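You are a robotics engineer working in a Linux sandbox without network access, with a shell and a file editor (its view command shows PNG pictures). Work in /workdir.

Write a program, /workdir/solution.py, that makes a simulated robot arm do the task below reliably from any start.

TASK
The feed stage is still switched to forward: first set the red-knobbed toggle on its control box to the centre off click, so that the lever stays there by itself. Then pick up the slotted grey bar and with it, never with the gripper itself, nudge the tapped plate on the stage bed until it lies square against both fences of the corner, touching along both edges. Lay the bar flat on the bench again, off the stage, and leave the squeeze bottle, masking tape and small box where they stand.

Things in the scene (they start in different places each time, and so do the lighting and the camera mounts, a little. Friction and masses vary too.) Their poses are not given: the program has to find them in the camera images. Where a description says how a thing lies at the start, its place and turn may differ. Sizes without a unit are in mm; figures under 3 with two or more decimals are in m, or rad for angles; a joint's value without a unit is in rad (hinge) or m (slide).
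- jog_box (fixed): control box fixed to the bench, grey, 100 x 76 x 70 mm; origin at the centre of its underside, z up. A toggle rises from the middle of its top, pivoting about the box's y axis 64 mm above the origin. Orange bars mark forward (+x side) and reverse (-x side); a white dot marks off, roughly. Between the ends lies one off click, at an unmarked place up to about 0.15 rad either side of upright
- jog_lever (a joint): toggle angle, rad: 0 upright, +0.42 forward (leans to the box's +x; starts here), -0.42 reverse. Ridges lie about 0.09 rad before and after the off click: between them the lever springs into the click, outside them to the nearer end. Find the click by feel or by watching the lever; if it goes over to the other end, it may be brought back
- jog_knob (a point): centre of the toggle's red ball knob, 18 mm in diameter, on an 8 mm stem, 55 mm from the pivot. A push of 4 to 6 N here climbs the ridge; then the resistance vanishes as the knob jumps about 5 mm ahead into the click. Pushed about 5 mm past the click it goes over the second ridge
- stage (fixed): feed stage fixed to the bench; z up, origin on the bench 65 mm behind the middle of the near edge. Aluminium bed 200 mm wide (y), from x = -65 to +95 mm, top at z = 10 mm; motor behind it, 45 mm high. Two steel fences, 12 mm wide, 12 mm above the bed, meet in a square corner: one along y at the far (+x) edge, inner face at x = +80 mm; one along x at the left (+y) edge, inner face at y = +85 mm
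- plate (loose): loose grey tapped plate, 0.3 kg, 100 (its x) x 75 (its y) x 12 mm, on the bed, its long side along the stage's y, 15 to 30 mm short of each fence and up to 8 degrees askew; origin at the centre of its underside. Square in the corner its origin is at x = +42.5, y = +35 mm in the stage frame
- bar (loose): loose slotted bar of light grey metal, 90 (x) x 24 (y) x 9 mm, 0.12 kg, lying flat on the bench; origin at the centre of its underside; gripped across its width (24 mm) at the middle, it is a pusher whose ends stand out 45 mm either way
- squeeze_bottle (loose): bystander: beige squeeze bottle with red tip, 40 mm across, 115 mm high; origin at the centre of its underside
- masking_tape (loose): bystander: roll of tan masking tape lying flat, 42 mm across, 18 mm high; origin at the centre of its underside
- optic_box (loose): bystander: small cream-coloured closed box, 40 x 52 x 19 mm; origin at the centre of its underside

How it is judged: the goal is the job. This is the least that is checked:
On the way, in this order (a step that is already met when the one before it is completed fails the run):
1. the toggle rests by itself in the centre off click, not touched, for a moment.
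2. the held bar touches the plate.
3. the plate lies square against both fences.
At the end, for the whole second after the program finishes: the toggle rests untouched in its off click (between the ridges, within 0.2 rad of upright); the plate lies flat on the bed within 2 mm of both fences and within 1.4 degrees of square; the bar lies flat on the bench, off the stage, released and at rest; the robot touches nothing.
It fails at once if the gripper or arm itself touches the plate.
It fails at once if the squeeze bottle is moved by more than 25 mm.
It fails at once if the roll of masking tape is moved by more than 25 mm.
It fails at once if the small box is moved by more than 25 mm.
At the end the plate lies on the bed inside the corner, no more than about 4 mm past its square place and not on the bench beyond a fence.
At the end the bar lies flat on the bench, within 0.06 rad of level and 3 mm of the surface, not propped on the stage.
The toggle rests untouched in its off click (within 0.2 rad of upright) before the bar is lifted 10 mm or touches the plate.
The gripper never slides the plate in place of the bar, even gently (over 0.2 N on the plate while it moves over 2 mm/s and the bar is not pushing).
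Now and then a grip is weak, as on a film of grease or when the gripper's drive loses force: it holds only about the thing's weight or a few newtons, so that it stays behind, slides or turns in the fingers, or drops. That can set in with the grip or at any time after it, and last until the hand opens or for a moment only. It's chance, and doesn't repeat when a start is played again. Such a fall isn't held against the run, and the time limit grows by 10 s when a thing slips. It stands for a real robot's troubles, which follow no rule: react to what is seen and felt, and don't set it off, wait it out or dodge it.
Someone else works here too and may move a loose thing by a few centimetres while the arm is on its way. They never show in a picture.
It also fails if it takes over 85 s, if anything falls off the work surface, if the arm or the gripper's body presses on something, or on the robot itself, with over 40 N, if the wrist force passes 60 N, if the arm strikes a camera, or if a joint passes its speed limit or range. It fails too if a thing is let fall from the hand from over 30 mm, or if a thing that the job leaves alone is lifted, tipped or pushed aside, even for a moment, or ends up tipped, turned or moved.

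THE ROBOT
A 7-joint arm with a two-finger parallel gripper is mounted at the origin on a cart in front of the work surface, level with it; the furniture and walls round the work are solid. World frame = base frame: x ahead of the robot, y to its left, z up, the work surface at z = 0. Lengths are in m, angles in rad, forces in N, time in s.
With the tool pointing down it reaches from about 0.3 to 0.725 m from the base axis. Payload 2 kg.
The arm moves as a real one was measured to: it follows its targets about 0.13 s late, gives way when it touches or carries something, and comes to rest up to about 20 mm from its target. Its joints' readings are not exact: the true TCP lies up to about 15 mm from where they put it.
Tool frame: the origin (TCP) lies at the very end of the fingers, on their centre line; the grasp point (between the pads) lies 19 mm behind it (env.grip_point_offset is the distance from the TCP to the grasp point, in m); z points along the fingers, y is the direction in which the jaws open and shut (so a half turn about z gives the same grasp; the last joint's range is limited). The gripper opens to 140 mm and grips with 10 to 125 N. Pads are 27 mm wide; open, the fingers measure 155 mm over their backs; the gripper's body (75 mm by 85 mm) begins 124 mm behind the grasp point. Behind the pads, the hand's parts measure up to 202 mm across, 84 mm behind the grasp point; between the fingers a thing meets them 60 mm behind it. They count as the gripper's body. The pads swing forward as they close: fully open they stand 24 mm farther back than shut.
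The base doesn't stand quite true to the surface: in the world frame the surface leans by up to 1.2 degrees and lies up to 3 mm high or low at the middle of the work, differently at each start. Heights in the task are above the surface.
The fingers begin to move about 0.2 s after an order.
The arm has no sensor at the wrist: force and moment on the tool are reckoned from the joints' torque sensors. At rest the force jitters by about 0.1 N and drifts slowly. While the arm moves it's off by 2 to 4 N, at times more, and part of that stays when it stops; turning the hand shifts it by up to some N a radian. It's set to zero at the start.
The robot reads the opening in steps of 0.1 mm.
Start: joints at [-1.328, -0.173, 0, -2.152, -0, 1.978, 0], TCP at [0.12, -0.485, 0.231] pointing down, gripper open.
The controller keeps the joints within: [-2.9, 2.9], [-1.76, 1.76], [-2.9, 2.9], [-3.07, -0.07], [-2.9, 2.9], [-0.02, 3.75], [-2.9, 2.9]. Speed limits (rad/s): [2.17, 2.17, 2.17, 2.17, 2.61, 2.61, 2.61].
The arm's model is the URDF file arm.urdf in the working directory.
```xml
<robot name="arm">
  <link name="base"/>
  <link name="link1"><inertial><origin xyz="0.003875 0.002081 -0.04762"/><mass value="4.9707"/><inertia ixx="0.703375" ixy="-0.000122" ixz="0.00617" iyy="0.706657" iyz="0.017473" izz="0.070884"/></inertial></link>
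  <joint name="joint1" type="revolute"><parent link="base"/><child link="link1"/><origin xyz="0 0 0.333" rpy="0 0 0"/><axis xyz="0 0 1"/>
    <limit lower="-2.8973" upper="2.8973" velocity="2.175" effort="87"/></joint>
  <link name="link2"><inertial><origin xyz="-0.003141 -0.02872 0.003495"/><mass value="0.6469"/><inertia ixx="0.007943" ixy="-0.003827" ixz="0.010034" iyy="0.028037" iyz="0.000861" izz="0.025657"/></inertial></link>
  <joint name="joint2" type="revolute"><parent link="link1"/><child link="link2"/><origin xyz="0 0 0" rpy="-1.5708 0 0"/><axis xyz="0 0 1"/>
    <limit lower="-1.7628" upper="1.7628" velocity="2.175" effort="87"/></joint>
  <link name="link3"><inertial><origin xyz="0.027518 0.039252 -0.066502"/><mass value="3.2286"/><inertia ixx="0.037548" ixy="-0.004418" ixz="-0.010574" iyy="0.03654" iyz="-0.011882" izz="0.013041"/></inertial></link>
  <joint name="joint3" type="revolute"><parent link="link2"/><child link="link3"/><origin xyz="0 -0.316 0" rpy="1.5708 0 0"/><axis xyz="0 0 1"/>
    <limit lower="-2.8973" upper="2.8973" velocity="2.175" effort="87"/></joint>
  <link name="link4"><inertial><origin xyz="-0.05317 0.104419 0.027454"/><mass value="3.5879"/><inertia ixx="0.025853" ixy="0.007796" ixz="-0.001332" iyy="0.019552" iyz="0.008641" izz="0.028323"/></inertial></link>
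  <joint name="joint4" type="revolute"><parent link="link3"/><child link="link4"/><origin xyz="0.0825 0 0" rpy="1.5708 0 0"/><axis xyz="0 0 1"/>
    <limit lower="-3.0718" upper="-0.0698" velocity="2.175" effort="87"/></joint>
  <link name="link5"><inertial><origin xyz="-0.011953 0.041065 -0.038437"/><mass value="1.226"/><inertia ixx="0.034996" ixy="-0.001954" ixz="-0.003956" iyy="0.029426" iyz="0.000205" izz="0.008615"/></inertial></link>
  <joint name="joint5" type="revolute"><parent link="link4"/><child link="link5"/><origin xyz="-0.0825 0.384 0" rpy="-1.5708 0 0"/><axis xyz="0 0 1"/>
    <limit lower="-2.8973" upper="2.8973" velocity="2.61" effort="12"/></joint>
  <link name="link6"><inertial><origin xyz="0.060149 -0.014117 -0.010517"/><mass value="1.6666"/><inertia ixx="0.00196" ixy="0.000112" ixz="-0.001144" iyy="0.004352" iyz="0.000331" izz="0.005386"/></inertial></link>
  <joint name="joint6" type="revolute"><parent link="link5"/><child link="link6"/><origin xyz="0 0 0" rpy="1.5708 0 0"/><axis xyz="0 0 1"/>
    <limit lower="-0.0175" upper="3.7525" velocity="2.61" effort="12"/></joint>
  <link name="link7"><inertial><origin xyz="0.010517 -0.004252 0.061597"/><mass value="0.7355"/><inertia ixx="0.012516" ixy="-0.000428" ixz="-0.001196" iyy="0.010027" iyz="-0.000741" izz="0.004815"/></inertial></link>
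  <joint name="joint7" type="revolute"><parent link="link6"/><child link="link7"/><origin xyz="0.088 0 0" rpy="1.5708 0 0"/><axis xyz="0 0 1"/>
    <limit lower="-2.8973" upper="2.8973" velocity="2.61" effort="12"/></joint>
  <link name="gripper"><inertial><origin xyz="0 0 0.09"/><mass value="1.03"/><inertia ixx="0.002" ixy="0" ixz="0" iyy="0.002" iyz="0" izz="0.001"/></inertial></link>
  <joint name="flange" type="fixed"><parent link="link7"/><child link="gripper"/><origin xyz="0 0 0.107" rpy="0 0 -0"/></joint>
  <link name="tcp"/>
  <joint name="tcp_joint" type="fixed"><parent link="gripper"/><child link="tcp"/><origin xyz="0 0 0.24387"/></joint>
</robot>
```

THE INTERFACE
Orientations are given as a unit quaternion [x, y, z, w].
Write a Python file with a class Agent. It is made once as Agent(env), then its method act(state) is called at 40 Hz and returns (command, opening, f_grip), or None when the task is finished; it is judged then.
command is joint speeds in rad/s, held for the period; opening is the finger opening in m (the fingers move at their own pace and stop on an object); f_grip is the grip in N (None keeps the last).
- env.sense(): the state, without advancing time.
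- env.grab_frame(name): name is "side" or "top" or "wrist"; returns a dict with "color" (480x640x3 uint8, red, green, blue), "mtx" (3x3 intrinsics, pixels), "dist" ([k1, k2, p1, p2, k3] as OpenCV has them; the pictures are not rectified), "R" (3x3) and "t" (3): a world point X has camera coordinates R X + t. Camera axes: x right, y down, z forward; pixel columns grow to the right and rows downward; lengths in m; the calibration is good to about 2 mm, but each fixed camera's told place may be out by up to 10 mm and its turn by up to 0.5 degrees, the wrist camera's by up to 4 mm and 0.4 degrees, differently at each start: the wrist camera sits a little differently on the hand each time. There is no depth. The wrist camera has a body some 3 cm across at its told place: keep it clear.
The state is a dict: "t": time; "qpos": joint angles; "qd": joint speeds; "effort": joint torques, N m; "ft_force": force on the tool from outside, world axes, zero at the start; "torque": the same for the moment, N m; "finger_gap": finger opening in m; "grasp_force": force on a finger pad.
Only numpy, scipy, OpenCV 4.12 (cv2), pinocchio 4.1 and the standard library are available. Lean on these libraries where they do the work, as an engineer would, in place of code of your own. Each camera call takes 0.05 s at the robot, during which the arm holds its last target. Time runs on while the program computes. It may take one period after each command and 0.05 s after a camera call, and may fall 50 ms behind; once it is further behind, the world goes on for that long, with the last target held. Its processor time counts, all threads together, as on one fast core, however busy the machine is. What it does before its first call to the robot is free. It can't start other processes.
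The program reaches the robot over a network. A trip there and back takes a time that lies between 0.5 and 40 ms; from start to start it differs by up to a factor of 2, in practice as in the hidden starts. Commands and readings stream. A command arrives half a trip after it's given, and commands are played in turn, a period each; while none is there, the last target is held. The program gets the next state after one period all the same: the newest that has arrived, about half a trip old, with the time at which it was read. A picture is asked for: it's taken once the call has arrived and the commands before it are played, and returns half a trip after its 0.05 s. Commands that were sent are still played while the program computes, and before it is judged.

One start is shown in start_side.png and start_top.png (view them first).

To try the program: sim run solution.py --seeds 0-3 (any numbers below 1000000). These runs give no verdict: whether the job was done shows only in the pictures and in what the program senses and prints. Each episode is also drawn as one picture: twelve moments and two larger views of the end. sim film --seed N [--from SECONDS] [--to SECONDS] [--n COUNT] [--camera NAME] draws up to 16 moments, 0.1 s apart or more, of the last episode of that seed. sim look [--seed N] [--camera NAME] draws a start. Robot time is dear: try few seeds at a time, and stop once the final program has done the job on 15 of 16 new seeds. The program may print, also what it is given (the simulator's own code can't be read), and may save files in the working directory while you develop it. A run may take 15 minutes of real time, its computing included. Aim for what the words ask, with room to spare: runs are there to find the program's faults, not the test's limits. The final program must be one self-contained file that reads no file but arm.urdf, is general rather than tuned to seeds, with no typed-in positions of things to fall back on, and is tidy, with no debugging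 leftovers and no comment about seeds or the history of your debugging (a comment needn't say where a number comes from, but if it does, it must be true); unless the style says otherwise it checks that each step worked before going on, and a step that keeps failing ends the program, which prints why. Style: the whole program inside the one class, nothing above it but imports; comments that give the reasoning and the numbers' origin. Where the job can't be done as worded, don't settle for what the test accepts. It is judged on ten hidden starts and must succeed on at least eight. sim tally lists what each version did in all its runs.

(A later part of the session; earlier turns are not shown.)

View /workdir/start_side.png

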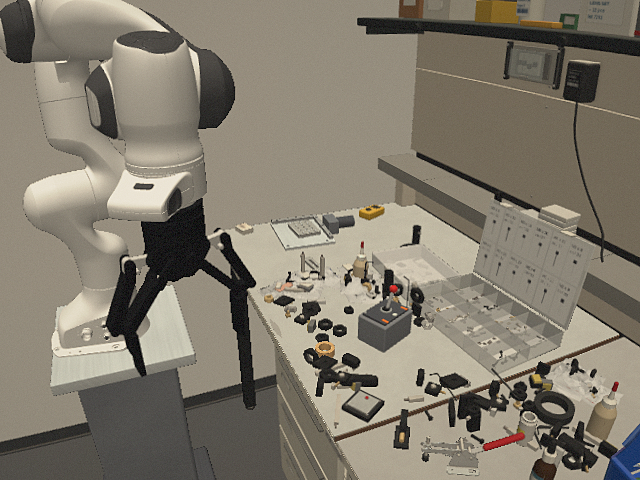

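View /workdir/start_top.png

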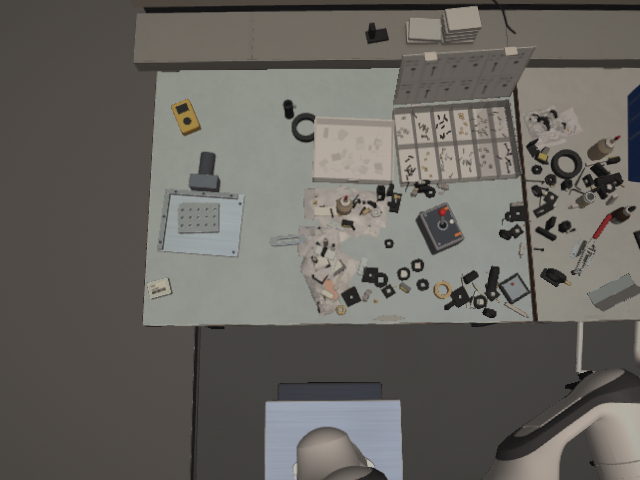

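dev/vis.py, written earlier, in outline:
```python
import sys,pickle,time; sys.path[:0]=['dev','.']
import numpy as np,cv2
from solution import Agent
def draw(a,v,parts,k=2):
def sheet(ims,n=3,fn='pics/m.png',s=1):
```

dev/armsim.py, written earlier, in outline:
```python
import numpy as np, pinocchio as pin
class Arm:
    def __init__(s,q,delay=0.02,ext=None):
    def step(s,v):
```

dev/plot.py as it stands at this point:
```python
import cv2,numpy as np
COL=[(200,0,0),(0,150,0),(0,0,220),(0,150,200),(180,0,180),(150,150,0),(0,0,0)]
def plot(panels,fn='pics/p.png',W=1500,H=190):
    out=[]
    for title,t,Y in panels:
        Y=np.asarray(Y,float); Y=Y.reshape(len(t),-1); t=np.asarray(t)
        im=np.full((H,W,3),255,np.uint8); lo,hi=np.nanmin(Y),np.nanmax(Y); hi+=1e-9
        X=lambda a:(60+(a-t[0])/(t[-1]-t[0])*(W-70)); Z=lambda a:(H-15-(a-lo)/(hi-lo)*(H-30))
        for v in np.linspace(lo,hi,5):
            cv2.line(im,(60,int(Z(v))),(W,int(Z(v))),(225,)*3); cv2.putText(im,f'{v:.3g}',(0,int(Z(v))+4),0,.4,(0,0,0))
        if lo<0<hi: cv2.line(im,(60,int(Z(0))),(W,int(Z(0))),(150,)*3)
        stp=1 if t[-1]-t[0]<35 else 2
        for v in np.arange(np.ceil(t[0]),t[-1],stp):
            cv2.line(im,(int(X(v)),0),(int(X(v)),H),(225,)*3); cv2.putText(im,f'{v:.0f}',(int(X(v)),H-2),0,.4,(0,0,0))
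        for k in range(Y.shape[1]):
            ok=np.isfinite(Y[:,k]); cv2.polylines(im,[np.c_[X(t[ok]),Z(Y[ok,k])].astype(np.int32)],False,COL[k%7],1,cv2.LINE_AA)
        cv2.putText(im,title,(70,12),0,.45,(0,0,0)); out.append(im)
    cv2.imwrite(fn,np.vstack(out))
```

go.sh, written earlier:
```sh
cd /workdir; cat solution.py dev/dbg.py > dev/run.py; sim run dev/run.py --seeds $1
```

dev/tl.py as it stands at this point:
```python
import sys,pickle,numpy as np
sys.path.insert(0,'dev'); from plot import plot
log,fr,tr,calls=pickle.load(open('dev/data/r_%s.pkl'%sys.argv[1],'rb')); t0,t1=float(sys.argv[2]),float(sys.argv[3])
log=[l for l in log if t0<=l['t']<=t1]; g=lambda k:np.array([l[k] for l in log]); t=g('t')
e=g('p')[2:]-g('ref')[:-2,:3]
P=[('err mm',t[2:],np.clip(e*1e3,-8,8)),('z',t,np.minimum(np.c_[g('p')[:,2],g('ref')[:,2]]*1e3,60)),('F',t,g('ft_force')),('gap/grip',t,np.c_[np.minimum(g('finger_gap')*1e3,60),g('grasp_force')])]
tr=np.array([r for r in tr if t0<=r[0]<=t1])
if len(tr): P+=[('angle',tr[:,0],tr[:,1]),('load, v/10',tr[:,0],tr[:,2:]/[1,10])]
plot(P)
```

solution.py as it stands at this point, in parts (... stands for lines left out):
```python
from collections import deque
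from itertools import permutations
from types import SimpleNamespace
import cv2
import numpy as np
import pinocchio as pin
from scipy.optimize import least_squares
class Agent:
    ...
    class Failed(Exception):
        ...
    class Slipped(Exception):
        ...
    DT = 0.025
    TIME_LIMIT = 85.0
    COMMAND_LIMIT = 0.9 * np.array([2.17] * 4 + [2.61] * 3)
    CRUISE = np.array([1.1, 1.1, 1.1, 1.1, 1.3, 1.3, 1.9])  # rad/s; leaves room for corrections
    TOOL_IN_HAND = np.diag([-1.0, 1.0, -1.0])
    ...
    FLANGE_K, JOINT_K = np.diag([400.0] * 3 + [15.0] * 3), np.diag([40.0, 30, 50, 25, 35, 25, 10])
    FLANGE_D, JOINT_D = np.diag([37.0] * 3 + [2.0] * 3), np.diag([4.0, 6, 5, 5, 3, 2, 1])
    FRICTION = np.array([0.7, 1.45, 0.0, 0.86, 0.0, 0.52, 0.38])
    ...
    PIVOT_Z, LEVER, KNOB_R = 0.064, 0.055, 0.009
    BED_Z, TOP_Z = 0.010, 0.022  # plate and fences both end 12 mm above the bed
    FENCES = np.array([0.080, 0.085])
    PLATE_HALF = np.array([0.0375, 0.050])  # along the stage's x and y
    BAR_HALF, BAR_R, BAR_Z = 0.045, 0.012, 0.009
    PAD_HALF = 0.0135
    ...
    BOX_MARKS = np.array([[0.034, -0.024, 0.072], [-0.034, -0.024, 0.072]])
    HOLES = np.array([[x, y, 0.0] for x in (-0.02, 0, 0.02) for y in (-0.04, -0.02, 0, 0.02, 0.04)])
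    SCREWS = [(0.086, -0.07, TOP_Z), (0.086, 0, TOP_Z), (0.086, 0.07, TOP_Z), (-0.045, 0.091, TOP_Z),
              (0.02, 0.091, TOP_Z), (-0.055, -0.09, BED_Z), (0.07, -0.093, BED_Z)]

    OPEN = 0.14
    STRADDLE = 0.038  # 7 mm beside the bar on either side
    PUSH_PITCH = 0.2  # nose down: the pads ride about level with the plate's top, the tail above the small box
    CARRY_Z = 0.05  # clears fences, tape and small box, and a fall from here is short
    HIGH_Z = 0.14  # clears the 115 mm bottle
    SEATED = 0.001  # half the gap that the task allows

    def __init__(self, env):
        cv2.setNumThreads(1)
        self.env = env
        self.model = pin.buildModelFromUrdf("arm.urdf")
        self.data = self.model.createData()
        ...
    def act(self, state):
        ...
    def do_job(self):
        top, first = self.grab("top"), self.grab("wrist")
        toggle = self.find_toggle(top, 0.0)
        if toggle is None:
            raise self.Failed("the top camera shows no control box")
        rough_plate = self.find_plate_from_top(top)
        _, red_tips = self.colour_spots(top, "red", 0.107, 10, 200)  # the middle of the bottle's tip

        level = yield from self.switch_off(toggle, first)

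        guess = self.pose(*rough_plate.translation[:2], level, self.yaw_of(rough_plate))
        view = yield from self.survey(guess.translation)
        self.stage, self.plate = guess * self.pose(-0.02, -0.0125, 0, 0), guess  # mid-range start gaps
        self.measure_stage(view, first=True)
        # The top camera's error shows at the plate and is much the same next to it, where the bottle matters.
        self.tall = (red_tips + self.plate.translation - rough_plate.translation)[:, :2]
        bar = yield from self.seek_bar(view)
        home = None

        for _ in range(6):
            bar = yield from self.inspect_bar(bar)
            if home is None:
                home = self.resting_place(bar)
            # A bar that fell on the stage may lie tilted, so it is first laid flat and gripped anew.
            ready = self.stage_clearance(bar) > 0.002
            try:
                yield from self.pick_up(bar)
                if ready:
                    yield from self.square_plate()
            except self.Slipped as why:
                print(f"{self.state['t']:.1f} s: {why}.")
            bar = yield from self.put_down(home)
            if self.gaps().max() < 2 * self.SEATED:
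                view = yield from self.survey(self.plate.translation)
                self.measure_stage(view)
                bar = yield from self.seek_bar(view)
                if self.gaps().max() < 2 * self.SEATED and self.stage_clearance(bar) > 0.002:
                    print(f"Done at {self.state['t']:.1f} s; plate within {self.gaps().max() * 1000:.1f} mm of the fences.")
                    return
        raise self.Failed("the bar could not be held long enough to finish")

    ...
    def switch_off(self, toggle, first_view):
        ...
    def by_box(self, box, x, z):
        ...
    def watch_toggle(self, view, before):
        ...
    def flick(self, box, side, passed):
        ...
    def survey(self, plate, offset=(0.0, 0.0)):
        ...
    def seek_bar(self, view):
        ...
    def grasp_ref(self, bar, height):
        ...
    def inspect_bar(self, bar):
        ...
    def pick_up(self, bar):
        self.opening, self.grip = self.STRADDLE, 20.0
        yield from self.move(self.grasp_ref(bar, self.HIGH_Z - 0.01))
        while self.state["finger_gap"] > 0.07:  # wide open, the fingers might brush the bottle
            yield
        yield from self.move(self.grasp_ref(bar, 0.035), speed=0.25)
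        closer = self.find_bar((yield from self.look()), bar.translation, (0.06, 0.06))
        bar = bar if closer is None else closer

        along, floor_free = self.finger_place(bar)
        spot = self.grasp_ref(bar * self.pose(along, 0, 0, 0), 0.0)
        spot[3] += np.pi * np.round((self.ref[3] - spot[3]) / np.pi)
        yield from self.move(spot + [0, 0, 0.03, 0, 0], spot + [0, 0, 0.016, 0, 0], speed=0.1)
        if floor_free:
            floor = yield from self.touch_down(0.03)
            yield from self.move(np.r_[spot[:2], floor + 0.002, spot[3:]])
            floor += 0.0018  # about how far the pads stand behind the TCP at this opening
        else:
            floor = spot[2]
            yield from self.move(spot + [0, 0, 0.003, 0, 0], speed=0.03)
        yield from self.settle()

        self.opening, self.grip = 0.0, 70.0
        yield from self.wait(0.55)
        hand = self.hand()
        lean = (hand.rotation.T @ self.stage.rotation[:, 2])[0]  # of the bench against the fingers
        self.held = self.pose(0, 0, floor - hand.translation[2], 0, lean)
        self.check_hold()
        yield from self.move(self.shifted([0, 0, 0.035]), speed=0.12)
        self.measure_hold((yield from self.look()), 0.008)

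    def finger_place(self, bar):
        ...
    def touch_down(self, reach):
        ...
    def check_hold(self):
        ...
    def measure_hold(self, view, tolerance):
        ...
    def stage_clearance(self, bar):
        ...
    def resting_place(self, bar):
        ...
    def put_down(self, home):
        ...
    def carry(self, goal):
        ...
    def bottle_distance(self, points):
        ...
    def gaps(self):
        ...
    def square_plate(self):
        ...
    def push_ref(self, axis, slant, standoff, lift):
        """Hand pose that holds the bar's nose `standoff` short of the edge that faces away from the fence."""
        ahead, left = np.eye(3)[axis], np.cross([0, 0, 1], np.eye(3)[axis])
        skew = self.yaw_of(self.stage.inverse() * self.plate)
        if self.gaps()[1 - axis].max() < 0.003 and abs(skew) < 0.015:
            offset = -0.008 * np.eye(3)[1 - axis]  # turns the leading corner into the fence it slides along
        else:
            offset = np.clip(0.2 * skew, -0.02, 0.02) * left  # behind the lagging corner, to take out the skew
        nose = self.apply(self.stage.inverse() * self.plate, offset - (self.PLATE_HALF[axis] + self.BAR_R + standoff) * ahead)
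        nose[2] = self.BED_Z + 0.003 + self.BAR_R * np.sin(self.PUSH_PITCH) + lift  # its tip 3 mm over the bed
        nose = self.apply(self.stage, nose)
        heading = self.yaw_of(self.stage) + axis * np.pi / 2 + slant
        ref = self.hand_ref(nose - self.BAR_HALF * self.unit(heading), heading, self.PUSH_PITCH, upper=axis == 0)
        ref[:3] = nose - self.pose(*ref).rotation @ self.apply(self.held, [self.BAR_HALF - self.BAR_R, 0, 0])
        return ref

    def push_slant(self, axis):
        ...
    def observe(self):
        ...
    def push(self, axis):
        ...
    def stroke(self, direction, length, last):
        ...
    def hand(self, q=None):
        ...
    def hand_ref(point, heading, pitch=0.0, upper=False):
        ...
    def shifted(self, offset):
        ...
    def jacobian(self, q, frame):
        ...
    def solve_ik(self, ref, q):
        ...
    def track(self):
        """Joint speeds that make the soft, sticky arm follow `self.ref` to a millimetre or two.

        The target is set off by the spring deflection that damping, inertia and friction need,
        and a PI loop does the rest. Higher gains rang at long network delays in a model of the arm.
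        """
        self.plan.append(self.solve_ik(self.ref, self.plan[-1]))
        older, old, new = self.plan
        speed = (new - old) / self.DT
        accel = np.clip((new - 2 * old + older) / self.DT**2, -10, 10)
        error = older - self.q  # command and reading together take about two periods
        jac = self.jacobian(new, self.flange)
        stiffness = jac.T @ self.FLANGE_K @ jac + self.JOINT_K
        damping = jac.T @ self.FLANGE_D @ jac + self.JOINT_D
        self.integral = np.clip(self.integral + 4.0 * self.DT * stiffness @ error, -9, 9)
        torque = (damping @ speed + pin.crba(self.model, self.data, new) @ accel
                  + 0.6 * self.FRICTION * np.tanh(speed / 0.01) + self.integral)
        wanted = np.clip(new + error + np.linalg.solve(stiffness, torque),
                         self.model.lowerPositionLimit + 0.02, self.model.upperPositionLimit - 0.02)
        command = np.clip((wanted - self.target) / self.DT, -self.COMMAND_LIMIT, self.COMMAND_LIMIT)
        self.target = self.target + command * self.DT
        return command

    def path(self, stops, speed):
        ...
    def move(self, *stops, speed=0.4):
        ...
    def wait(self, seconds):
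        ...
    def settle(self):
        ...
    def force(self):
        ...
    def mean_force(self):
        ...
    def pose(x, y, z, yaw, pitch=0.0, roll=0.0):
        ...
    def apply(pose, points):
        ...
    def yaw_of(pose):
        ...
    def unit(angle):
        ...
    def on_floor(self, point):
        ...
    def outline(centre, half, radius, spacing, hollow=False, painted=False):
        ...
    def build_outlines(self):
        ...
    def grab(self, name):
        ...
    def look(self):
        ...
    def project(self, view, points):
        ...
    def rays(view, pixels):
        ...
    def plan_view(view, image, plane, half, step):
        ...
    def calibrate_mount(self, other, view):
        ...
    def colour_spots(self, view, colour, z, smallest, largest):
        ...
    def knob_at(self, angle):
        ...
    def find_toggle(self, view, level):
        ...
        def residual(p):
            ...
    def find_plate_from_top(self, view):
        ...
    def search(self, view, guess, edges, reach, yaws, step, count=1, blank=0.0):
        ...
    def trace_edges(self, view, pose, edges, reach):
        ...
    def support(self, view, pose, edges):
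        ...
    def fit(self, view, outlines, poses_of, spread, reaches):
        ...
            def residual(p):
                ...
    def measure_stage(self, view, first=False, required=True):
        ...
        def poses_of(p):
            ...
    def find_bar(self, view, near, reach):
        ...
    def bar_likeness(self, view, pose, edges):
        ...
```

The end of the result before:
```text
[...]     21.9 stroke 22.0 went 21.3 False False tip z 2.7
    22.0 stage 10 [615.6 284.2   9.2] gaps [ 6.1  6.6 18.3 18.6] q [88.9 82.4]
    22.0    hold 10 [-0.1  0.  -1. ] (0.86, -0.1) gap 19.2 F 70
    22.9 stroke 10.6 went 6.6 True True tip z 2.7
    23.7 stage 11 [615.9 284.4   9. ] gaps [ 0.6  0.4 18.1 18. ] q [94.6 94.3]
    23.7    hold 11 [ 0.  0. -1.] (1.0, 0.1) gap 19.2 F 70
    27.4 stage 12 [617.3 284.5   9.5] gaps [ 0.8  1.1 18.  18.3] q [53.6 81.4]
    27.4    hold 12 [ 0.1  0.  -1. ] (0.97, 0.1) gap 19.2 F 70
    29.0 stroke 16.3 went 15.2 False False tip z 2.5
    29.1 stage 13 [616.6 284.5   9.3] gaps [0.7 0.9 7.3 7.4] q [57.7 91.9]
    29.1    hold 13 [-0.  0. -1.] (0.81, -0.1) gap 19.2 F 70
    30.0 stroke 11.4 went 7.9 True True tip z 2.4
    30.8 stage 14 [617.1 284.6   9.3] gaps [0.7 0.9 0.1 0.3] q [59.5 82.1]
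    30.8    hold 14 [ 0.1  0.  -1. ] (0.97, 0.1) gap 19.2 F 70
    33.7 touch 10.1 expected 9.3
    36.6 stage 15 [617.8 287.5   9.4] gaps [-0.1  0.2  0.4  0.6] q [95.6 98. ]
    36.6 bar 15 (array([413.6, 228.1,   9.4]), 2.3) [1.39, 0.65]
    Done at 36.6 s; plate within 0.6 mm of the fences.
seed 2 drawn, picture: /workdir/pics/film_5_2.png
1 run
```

```bash
cd /workdir; cat > dev/ov.py <<'E'
import sys; sys.path.insert(0,'dev')
from vis import *
log,fr,tr,calls=pickle.load(open('dev/data/r_%s.pkl'%sys.argv[1],'rb')); a=Agent(None); ims=[]
for n in map(int,sys.argv[2:]):
    v=fr[n]; parts=[]
    for c in calls:
        if c[1]!=n: continue
        if c[0]=='stage': parts+=[(c[-2],a.stage_edges),(c[-1],a.plate_edges)]
        if c[0]=='bar' and c[-1] is not None: parts+=[(c[-1],a.bar_edges)]
        if c[0]=='hold': parts+=[(v.hand*c[-1],a.bar_edges[a.bar_edges[:,0]>.022])]
    im=draw(a,v,parts)[:720,140:1100]; cv2.putText(im,'%d t=%.1f'%(n,v.t),(10,30),0,1,(0,255,255),2); ims.append(im)
sheet(ims,2)
E
python dev/ov.py 647_297 9 11 13 14; python dev/tl.py 647_297 15 35
```

View /workdir/pics/m.png

View /workdir/pics/p.png

View /workdir/pics/film_5_2.png

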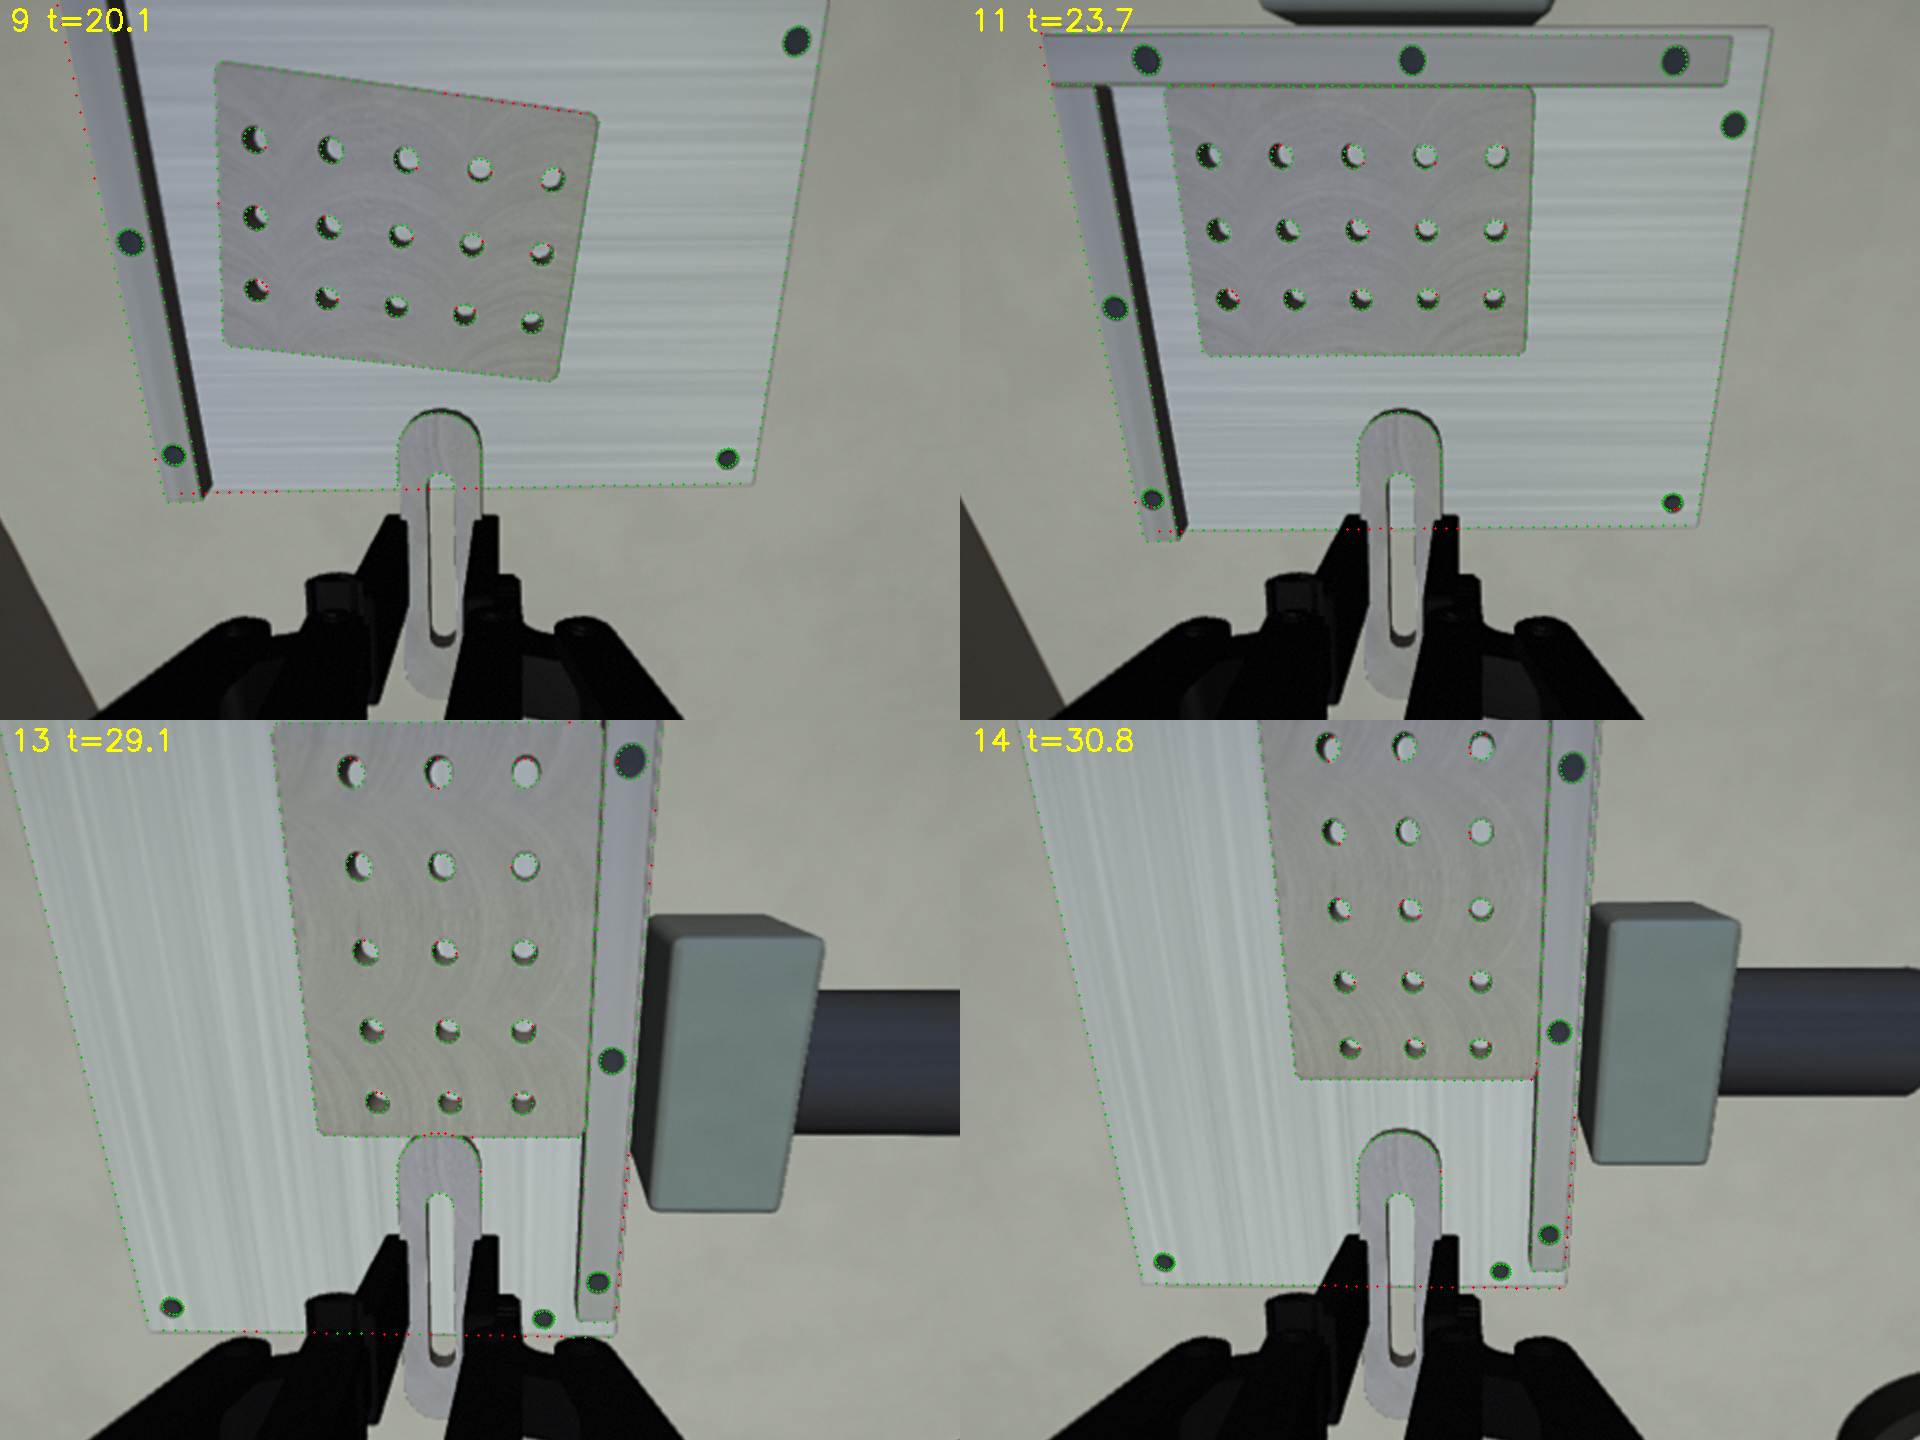

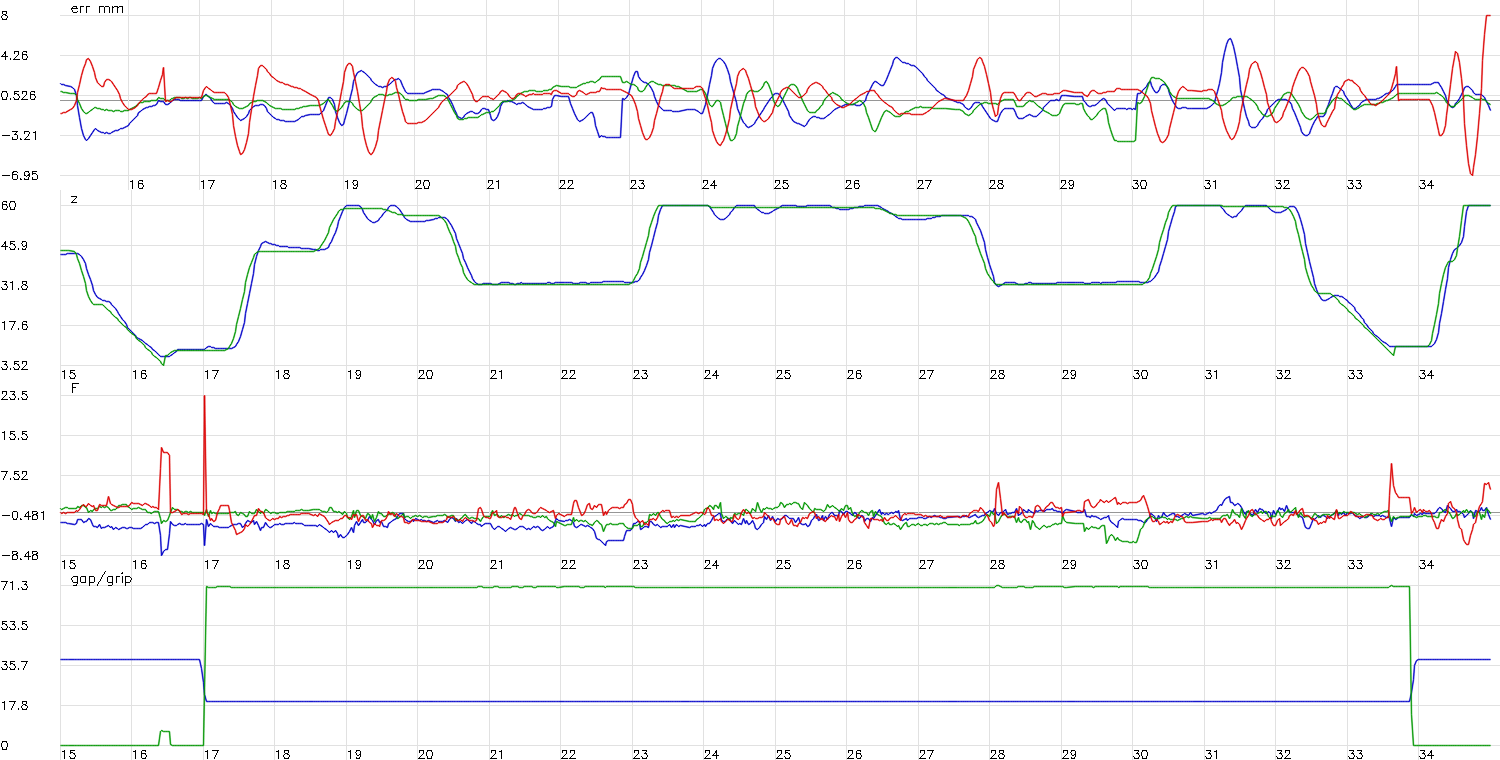

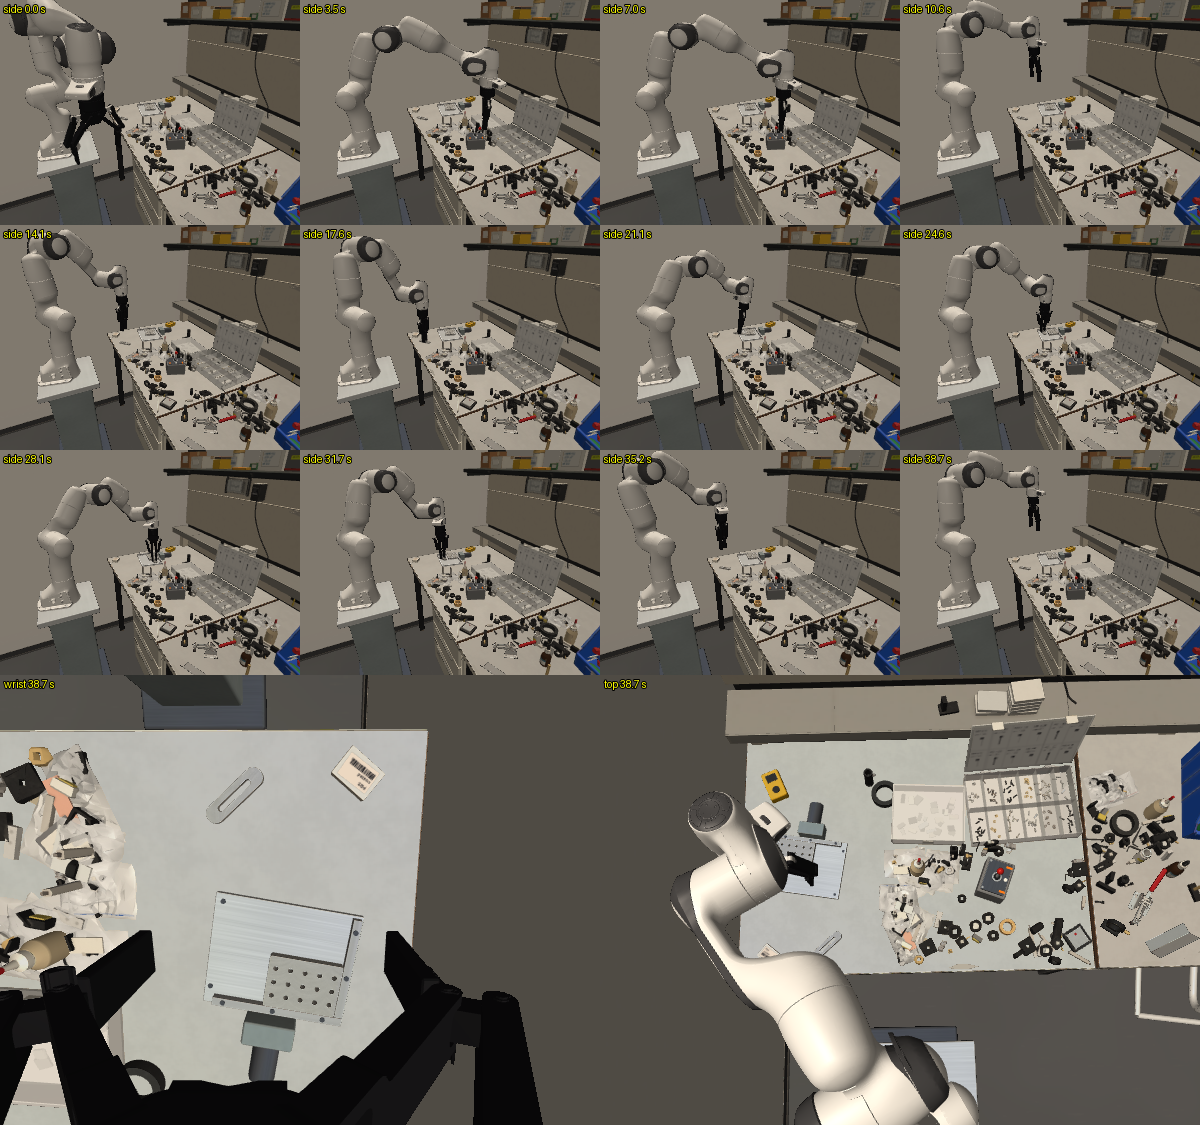

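```bash
cd /workdir; cat > dev/tune2.py <<'E'
import sys,pickle; sys.path[:0]=['dev','.']
import numpy as np, pinocchio as pin
from armsim import Arm
from solution import Agent
from plot import plot
from collections import deque
log=pickle.load(open('dev/data/r_647_297.pkl','rb'))[0]; log=[l for l in log if 17.3<l['t']<33]
a=Agent(None); refs=[l['ref'] for l in log]; q=log[0]['qpos']; Q=[]
for r in refs: q=a.solve_ik(r,q); Q.append(q)
def run(kp,ki,kd,ff,delay):
    arm=Arm(Q[0],delay); st=arm.state(); qt=Q[0].copy(); I=np.zeros(7); H=deque([Q[0]]*4,4); L=[]
    for q in Q:
        H.append(q); v=(H[-1]-H[-2])/.025; acc=np.clip((H[-1]-2*H[-2]+H[-3])/.025**2,-10,10); e=H[-3]-st['qpos']; ed=(H[-2]-H[-4])/.05-st['qd']
        J=a.jacobian(q,a.flange); K=J.T@a.FLANGE_K@J+a.JOINT_K; D=J.T@a.FLANGE_D@J+a.JOINT_D; M=pin.crba(a.model,a.data,q)
        I=np.clip(I+ki*.025*(K@e),-9,9)
        new=q+kp*e+np.linalg.solve(K,D@v+M@acc+ff*a.FRICTION*np.tanh(v/.01)+I+kd*M@ed)
        st=arm.step(np.clip((new-qt)/.025,-a.COMMAND_LIMIT,a.COMMAND_LIMIT)); qt=arm.Q[-1]
        L.append((a.hand(arm.q).translation-a.hand(H[-2]).translation)*1e3)
    return np.array(L)
t=np.arange(len(Q))*.025; real=(np.array([l['p'] for l in log])[2:]-np.array(refs)[:-2,:3])*1e3
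print('real',real.std(0)); P=[('real',t[2:],real)]
for c in [(1,4,0,.6),(1,4,4,.6),(1,4,8,.6),(1,3,6,.6),(.6,3,4,.6),(1.5,5,8,.6)]:
    for dl in (.015,.04,.065):
        L=run(*c,dl); print(c,dl,L.std(0).round(2),abs(L).max(0).round(1))
        if dl==.065 and len(P)<6: P.append((str(c),t,L))
plot(P); M=pin.crba(a.model,a.data,Q[0]); print(np.allclose(M,M.T))
E
python dev/tune2.py
```

```text
real [1.62281357 1.18751879 1.68643857]
(1, 4, 0, 0.6) 0.015 [0.84 0.64 0.78] [5.1 3.2 3.4]
(1, 4, 0, 0.6) 0.04 [1.39 0.78 1.75] [6.1 4.  5.8]
(1, 4, 0, 0.6) 0.065 [2.28 1.3  2.98] [8.5 4.5 8.7]
(1, 4, 4, 0.6) 0.015 [0.84 0.62 0.72] [5.2 3.2 2.9]
(1, 4, 4, 0.6) 0.04 [1.24 0.74 1.15] [6.1 4.1 5.1]
(1, 4, 4, 0.6) 0.065 [2.06 1.1  2.13] [7.1 4.  7.7]
(1, 4, 8, 0.6) 0.015 [0.83 0.62 0.74] [5.1 3.2 2.5]
(1, 4, 8, 0.6) 0.04 [1.19 0.73 0.84] [6.  4.1 4.5]
(1, 4, 8, 0.6) 0.065 [1.94 1.06 1.65] [7.  4.5 7. ]
(1, 3, 6, 0.6) 0.015 [0.84 0.65 0.76] [5.1 3.3 2.7]
(1, 3, 6, 0.6) 0.04 [1.14 0.74 0.89] [5.9 4.2 4.8]
(1, 3, 6, 0.6) 0.065 [1.93 1.03 1.73] [7.  4.4 7.4]
(0.6, 3, 4, 0.6) 0.015 [0.94 0.75 0.91] [5.1 3.3 3.2]
(0.6, 3, 4, 0.6) 0.04 [1.26 0.83 1.07] [6.  4.3 5.4]
(0.6, 3, 4, 0.6) 0.065 [2.17 1.17 1.87] [7.1 4.8 8. ]
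(1.5, 5, 8, 0.6) 0.015 [0.75 0.54 0.62] [5.  3.2 2.2]
(1.5, 5, 8, 0.6) 0.04 [1.12 0.68 0.85] [6.  4.  4.2]
(1.5, 5, 8, 0.6) 0.065 [1.77 1.02 1.8 ] [7.1 4.6 6.8]
True
```

```bash
cd /workdir; python - <<'E'
s=open('solution.py').read()
def R(a,b):
    global s
    assert s.count(a)==1,a
    s=s.replace(a,b)
R('''        error = older - self.q  # command and reading together take about two periods
''','''        error = older - self.q  # command and reading together take about two periods
        accel += 7.0 * ((old - older) / self.DT - self.state["qd"])
''')
R("and a PI loop does the rest","and a PID loop does the rest")
R("self.BED_Z + 0.003 +","self.BED_Z + 0.004 +"); R("tip 3 mm over","tip 4 mm over")
R("floor + 0.002, spot","floor + 0.003, spot")
R("0.0, 70.0","0.0, 55.0")
R("SEATED = 0.001  # half the gap that the task allows","SEATED = 0.0012  # of the 2 mm allowed; the rest is for the camera's error")
s=s.replace("< 2 * self.SEATED","< 1.5 * self.SEATED")
open('solution.py','w').write(s)
E
bash dev/go.sh 43-44; bash dev/go.sh 15;  bash dev/go.sh 36
```

```text
seed 43: ran (36.15 s, 1.17 s of it while the program computed)
  peaks (forces smoothed over 0.04 s; joint_speed as a share of its limit): {'wrist_N': 12.9, 'joint_speed': 0.76}
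  printed:
    tag 605_229
    1.9 mount [-2.8  0.6 -1.2]
    1.9 toggle [ 434.9 -205.8    6.3] 0.415
    3.2 toggle [ 434.6 -205.9    8. ] 0.411
    6.8 flick 0.025024404337309174 farthest -0.002
    7.8 toggle [ 434.6 -205.8    8.5] -0.073
    9.8 stage 5 [591.6 216.5   6.3] gaps [24.6 18.1 29.8 24.9] q [95.4 84.5]
    9.8 bar 5 (array([439. ,  65.4,   6.2]), 2.11) [0.64, 0.43, -0.14, -0.15]
    12.0 bar 6 (array([440. ,  61. ,   6.3]), 2.1) [0.68, 0.44, 0.28, 0.2]
    14.0 bar 7 (array([439.7,  60. ,   6.3]), 2.11) [0.62, 0.42, -0.02, -0.08]
    15.3 touch 6.1 expected 6.3
    16.8    hold 8 [-0.   0.  -2.3] (0.97, -0.0) gap 20.0 F 57
    18.5 stage 9 [590.3 213.5   6.7] gaps [24.6 18.1 28.9 24. ] q [57.2 94.6]
    18.5    hold 9 [-0.3  0.  -2.3] (0.94, -0.3) gap 20.0 F 57
    20.2 stroke 22.0 went 23.0 False False tip z 2.9
    20.4 stage 10 [590.  213.8   6.4] gaps [ 4.3  0.6 28.9 26.1] q [86.3 92.6]
    20.4    hold 10 [-0.3  0.  -2.3] (0.94, -0.0) gap 20.0 F 57
    21.1 stroke 8.3 went 3.2 True True tip z 2.8
    21.9 stage 11 [590.3 213.8   6.2] gaps [ 0.2  0.2 27.4 27.4] q [87.9 94.3]
    21.9    hold 11 [-0.3  0.  -2.3] (0.94, 0.1) gap 20.0 F 57
    25.5 stage 12 [591.5 214.5   6.8] gaps [ 0.7  1.2 27.3 27.6] q [52.8 76. ]
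    25.5    hold 12 [-0.1  0.  -2.3] (1.0, 0.2) gap 20.0 F 57
    27.2 stroke 22.0 went 21.9 False False tip z 3.6
    27.4 stage 13 [590.8 214.4   6.8] gaps [ 1.1  0.7 10.5 10.2] q [52.6 85.5]
    27.4    hold 13 [-0.2  0.  -2.3] (0.92, -0.1) gap 20.0 F 57
    28.4 stroke 14.5 went 11.6 True True tip z 3.1
    29.2 stage 14 [591.1 214.7   6.5] gaps [0.7 0.8 0.2 0.3] q [58.  79.4]
    29.2    hold 14 [-0.1  0.  -2.3] (1.0, 0.1) gap 20.0 F 57
    31.7 touch 10.9 expected 6.5
    34.2 stage 15 [591.5 216.6   5.6] gaps [0.3 0.4 0.4 0.5] q [91.8 81.1]
    34.2 bar 15 (array([440.8,  67.4,   5.6]), 2.11) [0.69, 0.48, 0.26, 0.25]
    Done at 34.2 s; plate within 0.5 mm of the fences.
seed 44: ran (34.48 s, 0.97 s of it while the program computed)
  peaks (forces smoothed over 0.04 s; joint_speed as a share of its limit): {'wrist_N': 13.83, 'joint_speed': 0.78}
  printed:
    tag 523_335
    2.1 mount [ 0.8 -1.8 -3.2]
    2.1 toggle [ 514.5 -123.1    5.2] 0.396
    3.5 toggle [ 513.8 -123.6    5.1] 0.396
    6.5 flick 0.01664097794723917 farthest 0.140
    7.3 toggle [ 513.5 -123.5    6.2] 0.096
    9.3 stage 5 [514.8 320.8  -2.8] gaps [29.8 25.2 19.6 16.2] q [95.6 81.4]
    9.3 bar 5 (array([437.8,  76.5,  -2.8]), 1.06) [0.72, 0.67, 0.06, -0.12]
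    11.2 bar 6 (array([437.8,  75.1,  -2.8]), 1.05) [0.73, 0.67, 0.17, 0.06]
    12.6 bar 7 (array([437.1,  73.7,  -2.8]), 1.05) [0.77, 0.73, 0.11, -0.03]
    13.7 touch 1.6 expected -2.8
    15.2    hold 8 [ 3.   0.  -1.5] (0.89, 3.0) gap 20.1 F 57
    17.1 stage 9 [509.6 317.6  -2.1] gaps [30.5 25.7 18.6 15. ] q [52.6 90.5]
    17.1    hold 9 [ 3.   0.  -1.5] (0.94, 0.0) gap 20.1 F 57
    18.8 stroke 22.0 went 22.2 False False tip z 3.3
    18.9 stage 10 [509.7 317.6  -2.1] gaps [11.5 11.5 16.8 16.8] q [77.1 90.9]
    18.9    hold 10 [ 2.8  0.  -1.5] (0.86, -0.2) gap 20.1 F 57
    19.9 stroke 15.5 went 11.4 True True tip z 3.2
    20.8 stage 11 [509.5 317.8  -2.2] gaps [ 0.5  0.3 16.9 16.8] q [94.6 94.3]
    20.8    hold 11 [ 3.   0.  -1.5] (0.97, 0.2) gap 20.1 F 57
    24.1 stage 12 [511.5 317.2  -2.2] gaps [ 0.9  1.3 16.9 17.2] q [53.1 75.3]
    24.1    hold 12 [ 2.9  0.  -1.5] (0.86, -0.0) gap 20.1 F 57
    25.5 stroke 15.2 went 13.9 False False tip z 3.9
    25.7 stage 13 [511.  317.3  -2. ] gaps [1.1 0.8 8.  7.7] q [53.9 83.8]
    25.7    hold 13 [ 3.   0.  -1.5] (0.86, 0.1) gap 20.1 F 57
    26.6 stroke 12.0 went 8.7 True True tip z 3.2
    27.4 stage 14 [511.4 317.4  -2.2] gaps [0.9 1.1 0.2 0.4] q [57.  79.7]
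    27.4    hold 14 [ 2.9  0.  -1.5] (0.92, -0.1) gap 20.1 F 57
    29.8 touch 5.1 expected -2.2
    32.6 stage 15 [514.6 321.1  -2.4] gaps [-0.1 -0.   0.5  0.5] q [89.2 78.7]
    32.6 bar 15 (array([442.7,  84.4,  -2.4]), 1.07) [0.72, 0.71, 0.19, 0.18]
    Done at 32.6 s; plate within 0.5 mm of the fences.
seed 43 drawn, picture: /workdir/pics/film_7_43.png
seed 44 drawn, picture: /workdir/pics/film_7_44.png
2 run
seed 15: ran (36.58 s, 0.94 s of it while the program computed)
  peaks (forces smoothed over 0.04 s; joint_speed as a share of its limit): {'wrist_N': 11.4, 'joint_speed': 0.77}
  printed:
    tag 659_209
    2.2 mount [ 0.1 -3.4 -2.8]
    2.2 toggle [501.2 -67.   -2.6] 0.391
    3.6 toggle [500.3 -67.1  -0.8] 0.389
    6.5 flick 0.016784551099661614 farthest 0.151
    7.4 toggle [500.3 -67.3  -1.5] 0.166
    9.0 stage 5 [644.2 205.6   7.9] gaps [23.6 19.1 29.8 26.5] q [91.  99.3]
    9.0 bar 5 (array([385.9, 349.5,   7.9]), 2.15) [1.33, 0.59]
    10.8 bar 6 (array([379.4, 352.6,   7.9]), 2.14) [1.12, 0.57]
    12.2 bar 7 (array([379.7, 350.8,   7.9]), -0.99) [1.29, 0.65]
    13.5 touch 7.5 expected 7.9
    15.0    hold 8 [ 0.4  0.  -1.3] (0.92, 0.4) gap 20.0 F 57
    17.0 stage 9 [639.8 204.5   6.1] gaps [24.1 19.5 29.4 26. ] q [50.  90.9]
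    17.0    hold 9 [ 0.3  0.  -1.3] (0.97, -0.1) gap 20.0 F 57
    18.8 stroke 22.0 went 22.2 False False tip z 3.7
    18.9 stage 10 [639.7 204.4   6.3] gaps [ 5.   4.9 27.6 27.5] q [85.3 90.9]
    18.9    hold 10 [ 0.5  0.  -1.3] (0.86, 0.2) gap 20.0 F 57
    19.7 stroke 9.0 went 5.3 True True tip z 3.5
    20.5 stage 11 [640.  204.6   6.3] gaps [ 0.5  0.3 27.5 27.3] q [82.7 88.5]
    20.5    hold 11 [ 0.3  0.  -1.3] (0.97, -0.2) gap 20.0 F 57
    20.5 slant -0.5
    24.7 stage 12 [640.9 204.    6.1] gaps [ 0.7  0.8 27.5 27.5] q [55.4 85.8]
    24.7    hold 12 [ 0.4  0.  -1.3] (1.0, 0.0) gap 20.0 F 57
    24.7 slant -0.5
    26.4 stroke 22.0 went 22.3 False False tip z 3.6
    26.5 stage 13 [640.2 204.3   6. ] gaps [0.8 0.1 7.3 6.8] q [58.8 86.8]
    26.5    hold 13 [ 0.4  0.  -1.3] (1.0, 0.0) gap 20.0 F 57
    27.4 stroke 11.3 went 8.2 True True tip z 3.2
    28.2 stage 14 [640.5 204.4   6.3] gaps [ 0.2 -0.   0.1 -0.1] q [63.1 85.8]
    28.2    hold 14 [ 0.4  0.  -1.3] (0.97, -0.0) gap 20.0 F 57
    32.2 touch 11.7 expected 6.3
    34.8 stage 15 [644.  206.    7.7] gaps [-0.1 -0.   0.3  0.4] q [92.  96.6]
    34.8 bar 15 (array([386.4, 353.6,   7.7]), 2.16) [1.18, 0.68]
    Done at 34.8 s; plate within 0.4 mm of the fences.
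seed 15 drawn, picture: /workdir/pics/film_8_15.png
1 run
seed 36: ran (42.13 s, 1.1 s of it while the program computed)
  peaks (forces smoothed over 0.04 s; joint_speed as a share of its limit): {'wrist_N': 8.12, 'joint_speed': 0.77}
  printed:
    tag 513_109
    2.1 mount [-0.6  1.9  1.4]
    2.1 toggle [ 501.4 -326.9    8. ] 0.420
    3.6 toggle [ 501.2 -326.9    7.7] 0.421
    6.5 flick 0.014742751885129335 farthest 0.164
    7.9 toggle [ 501.2 -326.8    8.1] 0.122
    10.5 stage 5 [498.4 104.5   4.6] gaps [14.2 24.9 18.9 26.9] q [77.8 84.1]
    10.5 bar 5 (array([506.8, 295.1,   4.6]), 0.64) [1.39, 0.71]
    12.1 bar 6 (array([505.2, 296.6,   4.6]), -2.51) [0.85, 0.78, 0.56, 0.44]
    13.6 bar 7 (array([505.2, 295.5,   4.6]), 0.65) [1.13, 0.52]
    14.8 touch 6.9 expected 4.6
    16.0 s: the bar is not between the fingers.
    17.8 bar 8 (array([503.9, 295.1,   4.6]), 0.66) [1.08, 0.53]
    19.2 bar 9 (array([503.8, 294.8,   4.6]), -2.5) [1.17, 0.55]
    20.4 touch 6.9 expected 4.6
    21.8    hold 10 [ 2.2  0.  -1.2] (0.86, 2.2) gap 20.1 F 58
    24.1 stage 11 [497.6 103.    7. ] gaps [15.2 25.7 18.3 26.2] q [36.3 93.2]
    24.1    hold 11 [ 2.   0.  -1.2] (0.94, -0.2) gap 20.1 F 58
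    25.8 stroke 22.0 went 20.1 False False tip z 3.2
    25.9 stage 12 [496.8 103.3   5.9] gaps [ 9.3  1.2 26.5 20.3] q [70.1 93.9]
    25.9    hold 12 [ 2.   0.  -1.2] (0.83, -0.0) gap 20.1 F 58
    26.6 stroke 13.3 went 4.8 True True tip z 3.0
    27.4 stage 13 [497.4 103.5   5.9] gaps [ 0.2  0.2 24.4 24.4] q [67.5 92.2]
    27.4    hold 13 [ 2.   0.  -1.2] (0.89, -0.0) gap 20.1 F 58
    31.1 stage 14 [498.1 104.1   6.9] gaps [ 0.   0.5 24.6 25. ] q [35.1 75.7]
    31.1    hold 14 [ 1.9  0.  -1.2] (0.89, -0.0) gap 20.1 F 58
    32.8 stroke 22.0 went 20.5 False False tip z 3.4
    32.9 stage 15 [497.6 104.1   6.5] gaps [-0.   0.6  7.5  8. ] q [43.  86.8]
    32.9    hold 15 [ 2.   0.  -1.2] (0.92, 0.0) gap 20.1 F 58
    33.8 stroke 12.0 went 8.3 True True tip z 3.7
    34.8 stage 16 [497.8 103.9   6.1] gaps [0.3 0.5 0.1 0.3] q [42.5 79.7]
    34.8    hold 16 [ 2.1  0.  -1.2] (0.86, 0.1) gap 20.1 F 58
    37.6 touch 9.8 expected 6.1
    40.4 stage 17 [498.3 105.    4.8] gaps [-0.7 -0.2 -0.   0.3] q [74.7 77.4]
    40.4 bar 17 (array([506.1, 295.9,   4.8]), 0.62) [1.38, 0.69]
    Done at 40.4 s; plate within 0.3 mm of the fences.
seed 36 drawn, picture: /workdir/pics/film_9_36.png
1 run
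```

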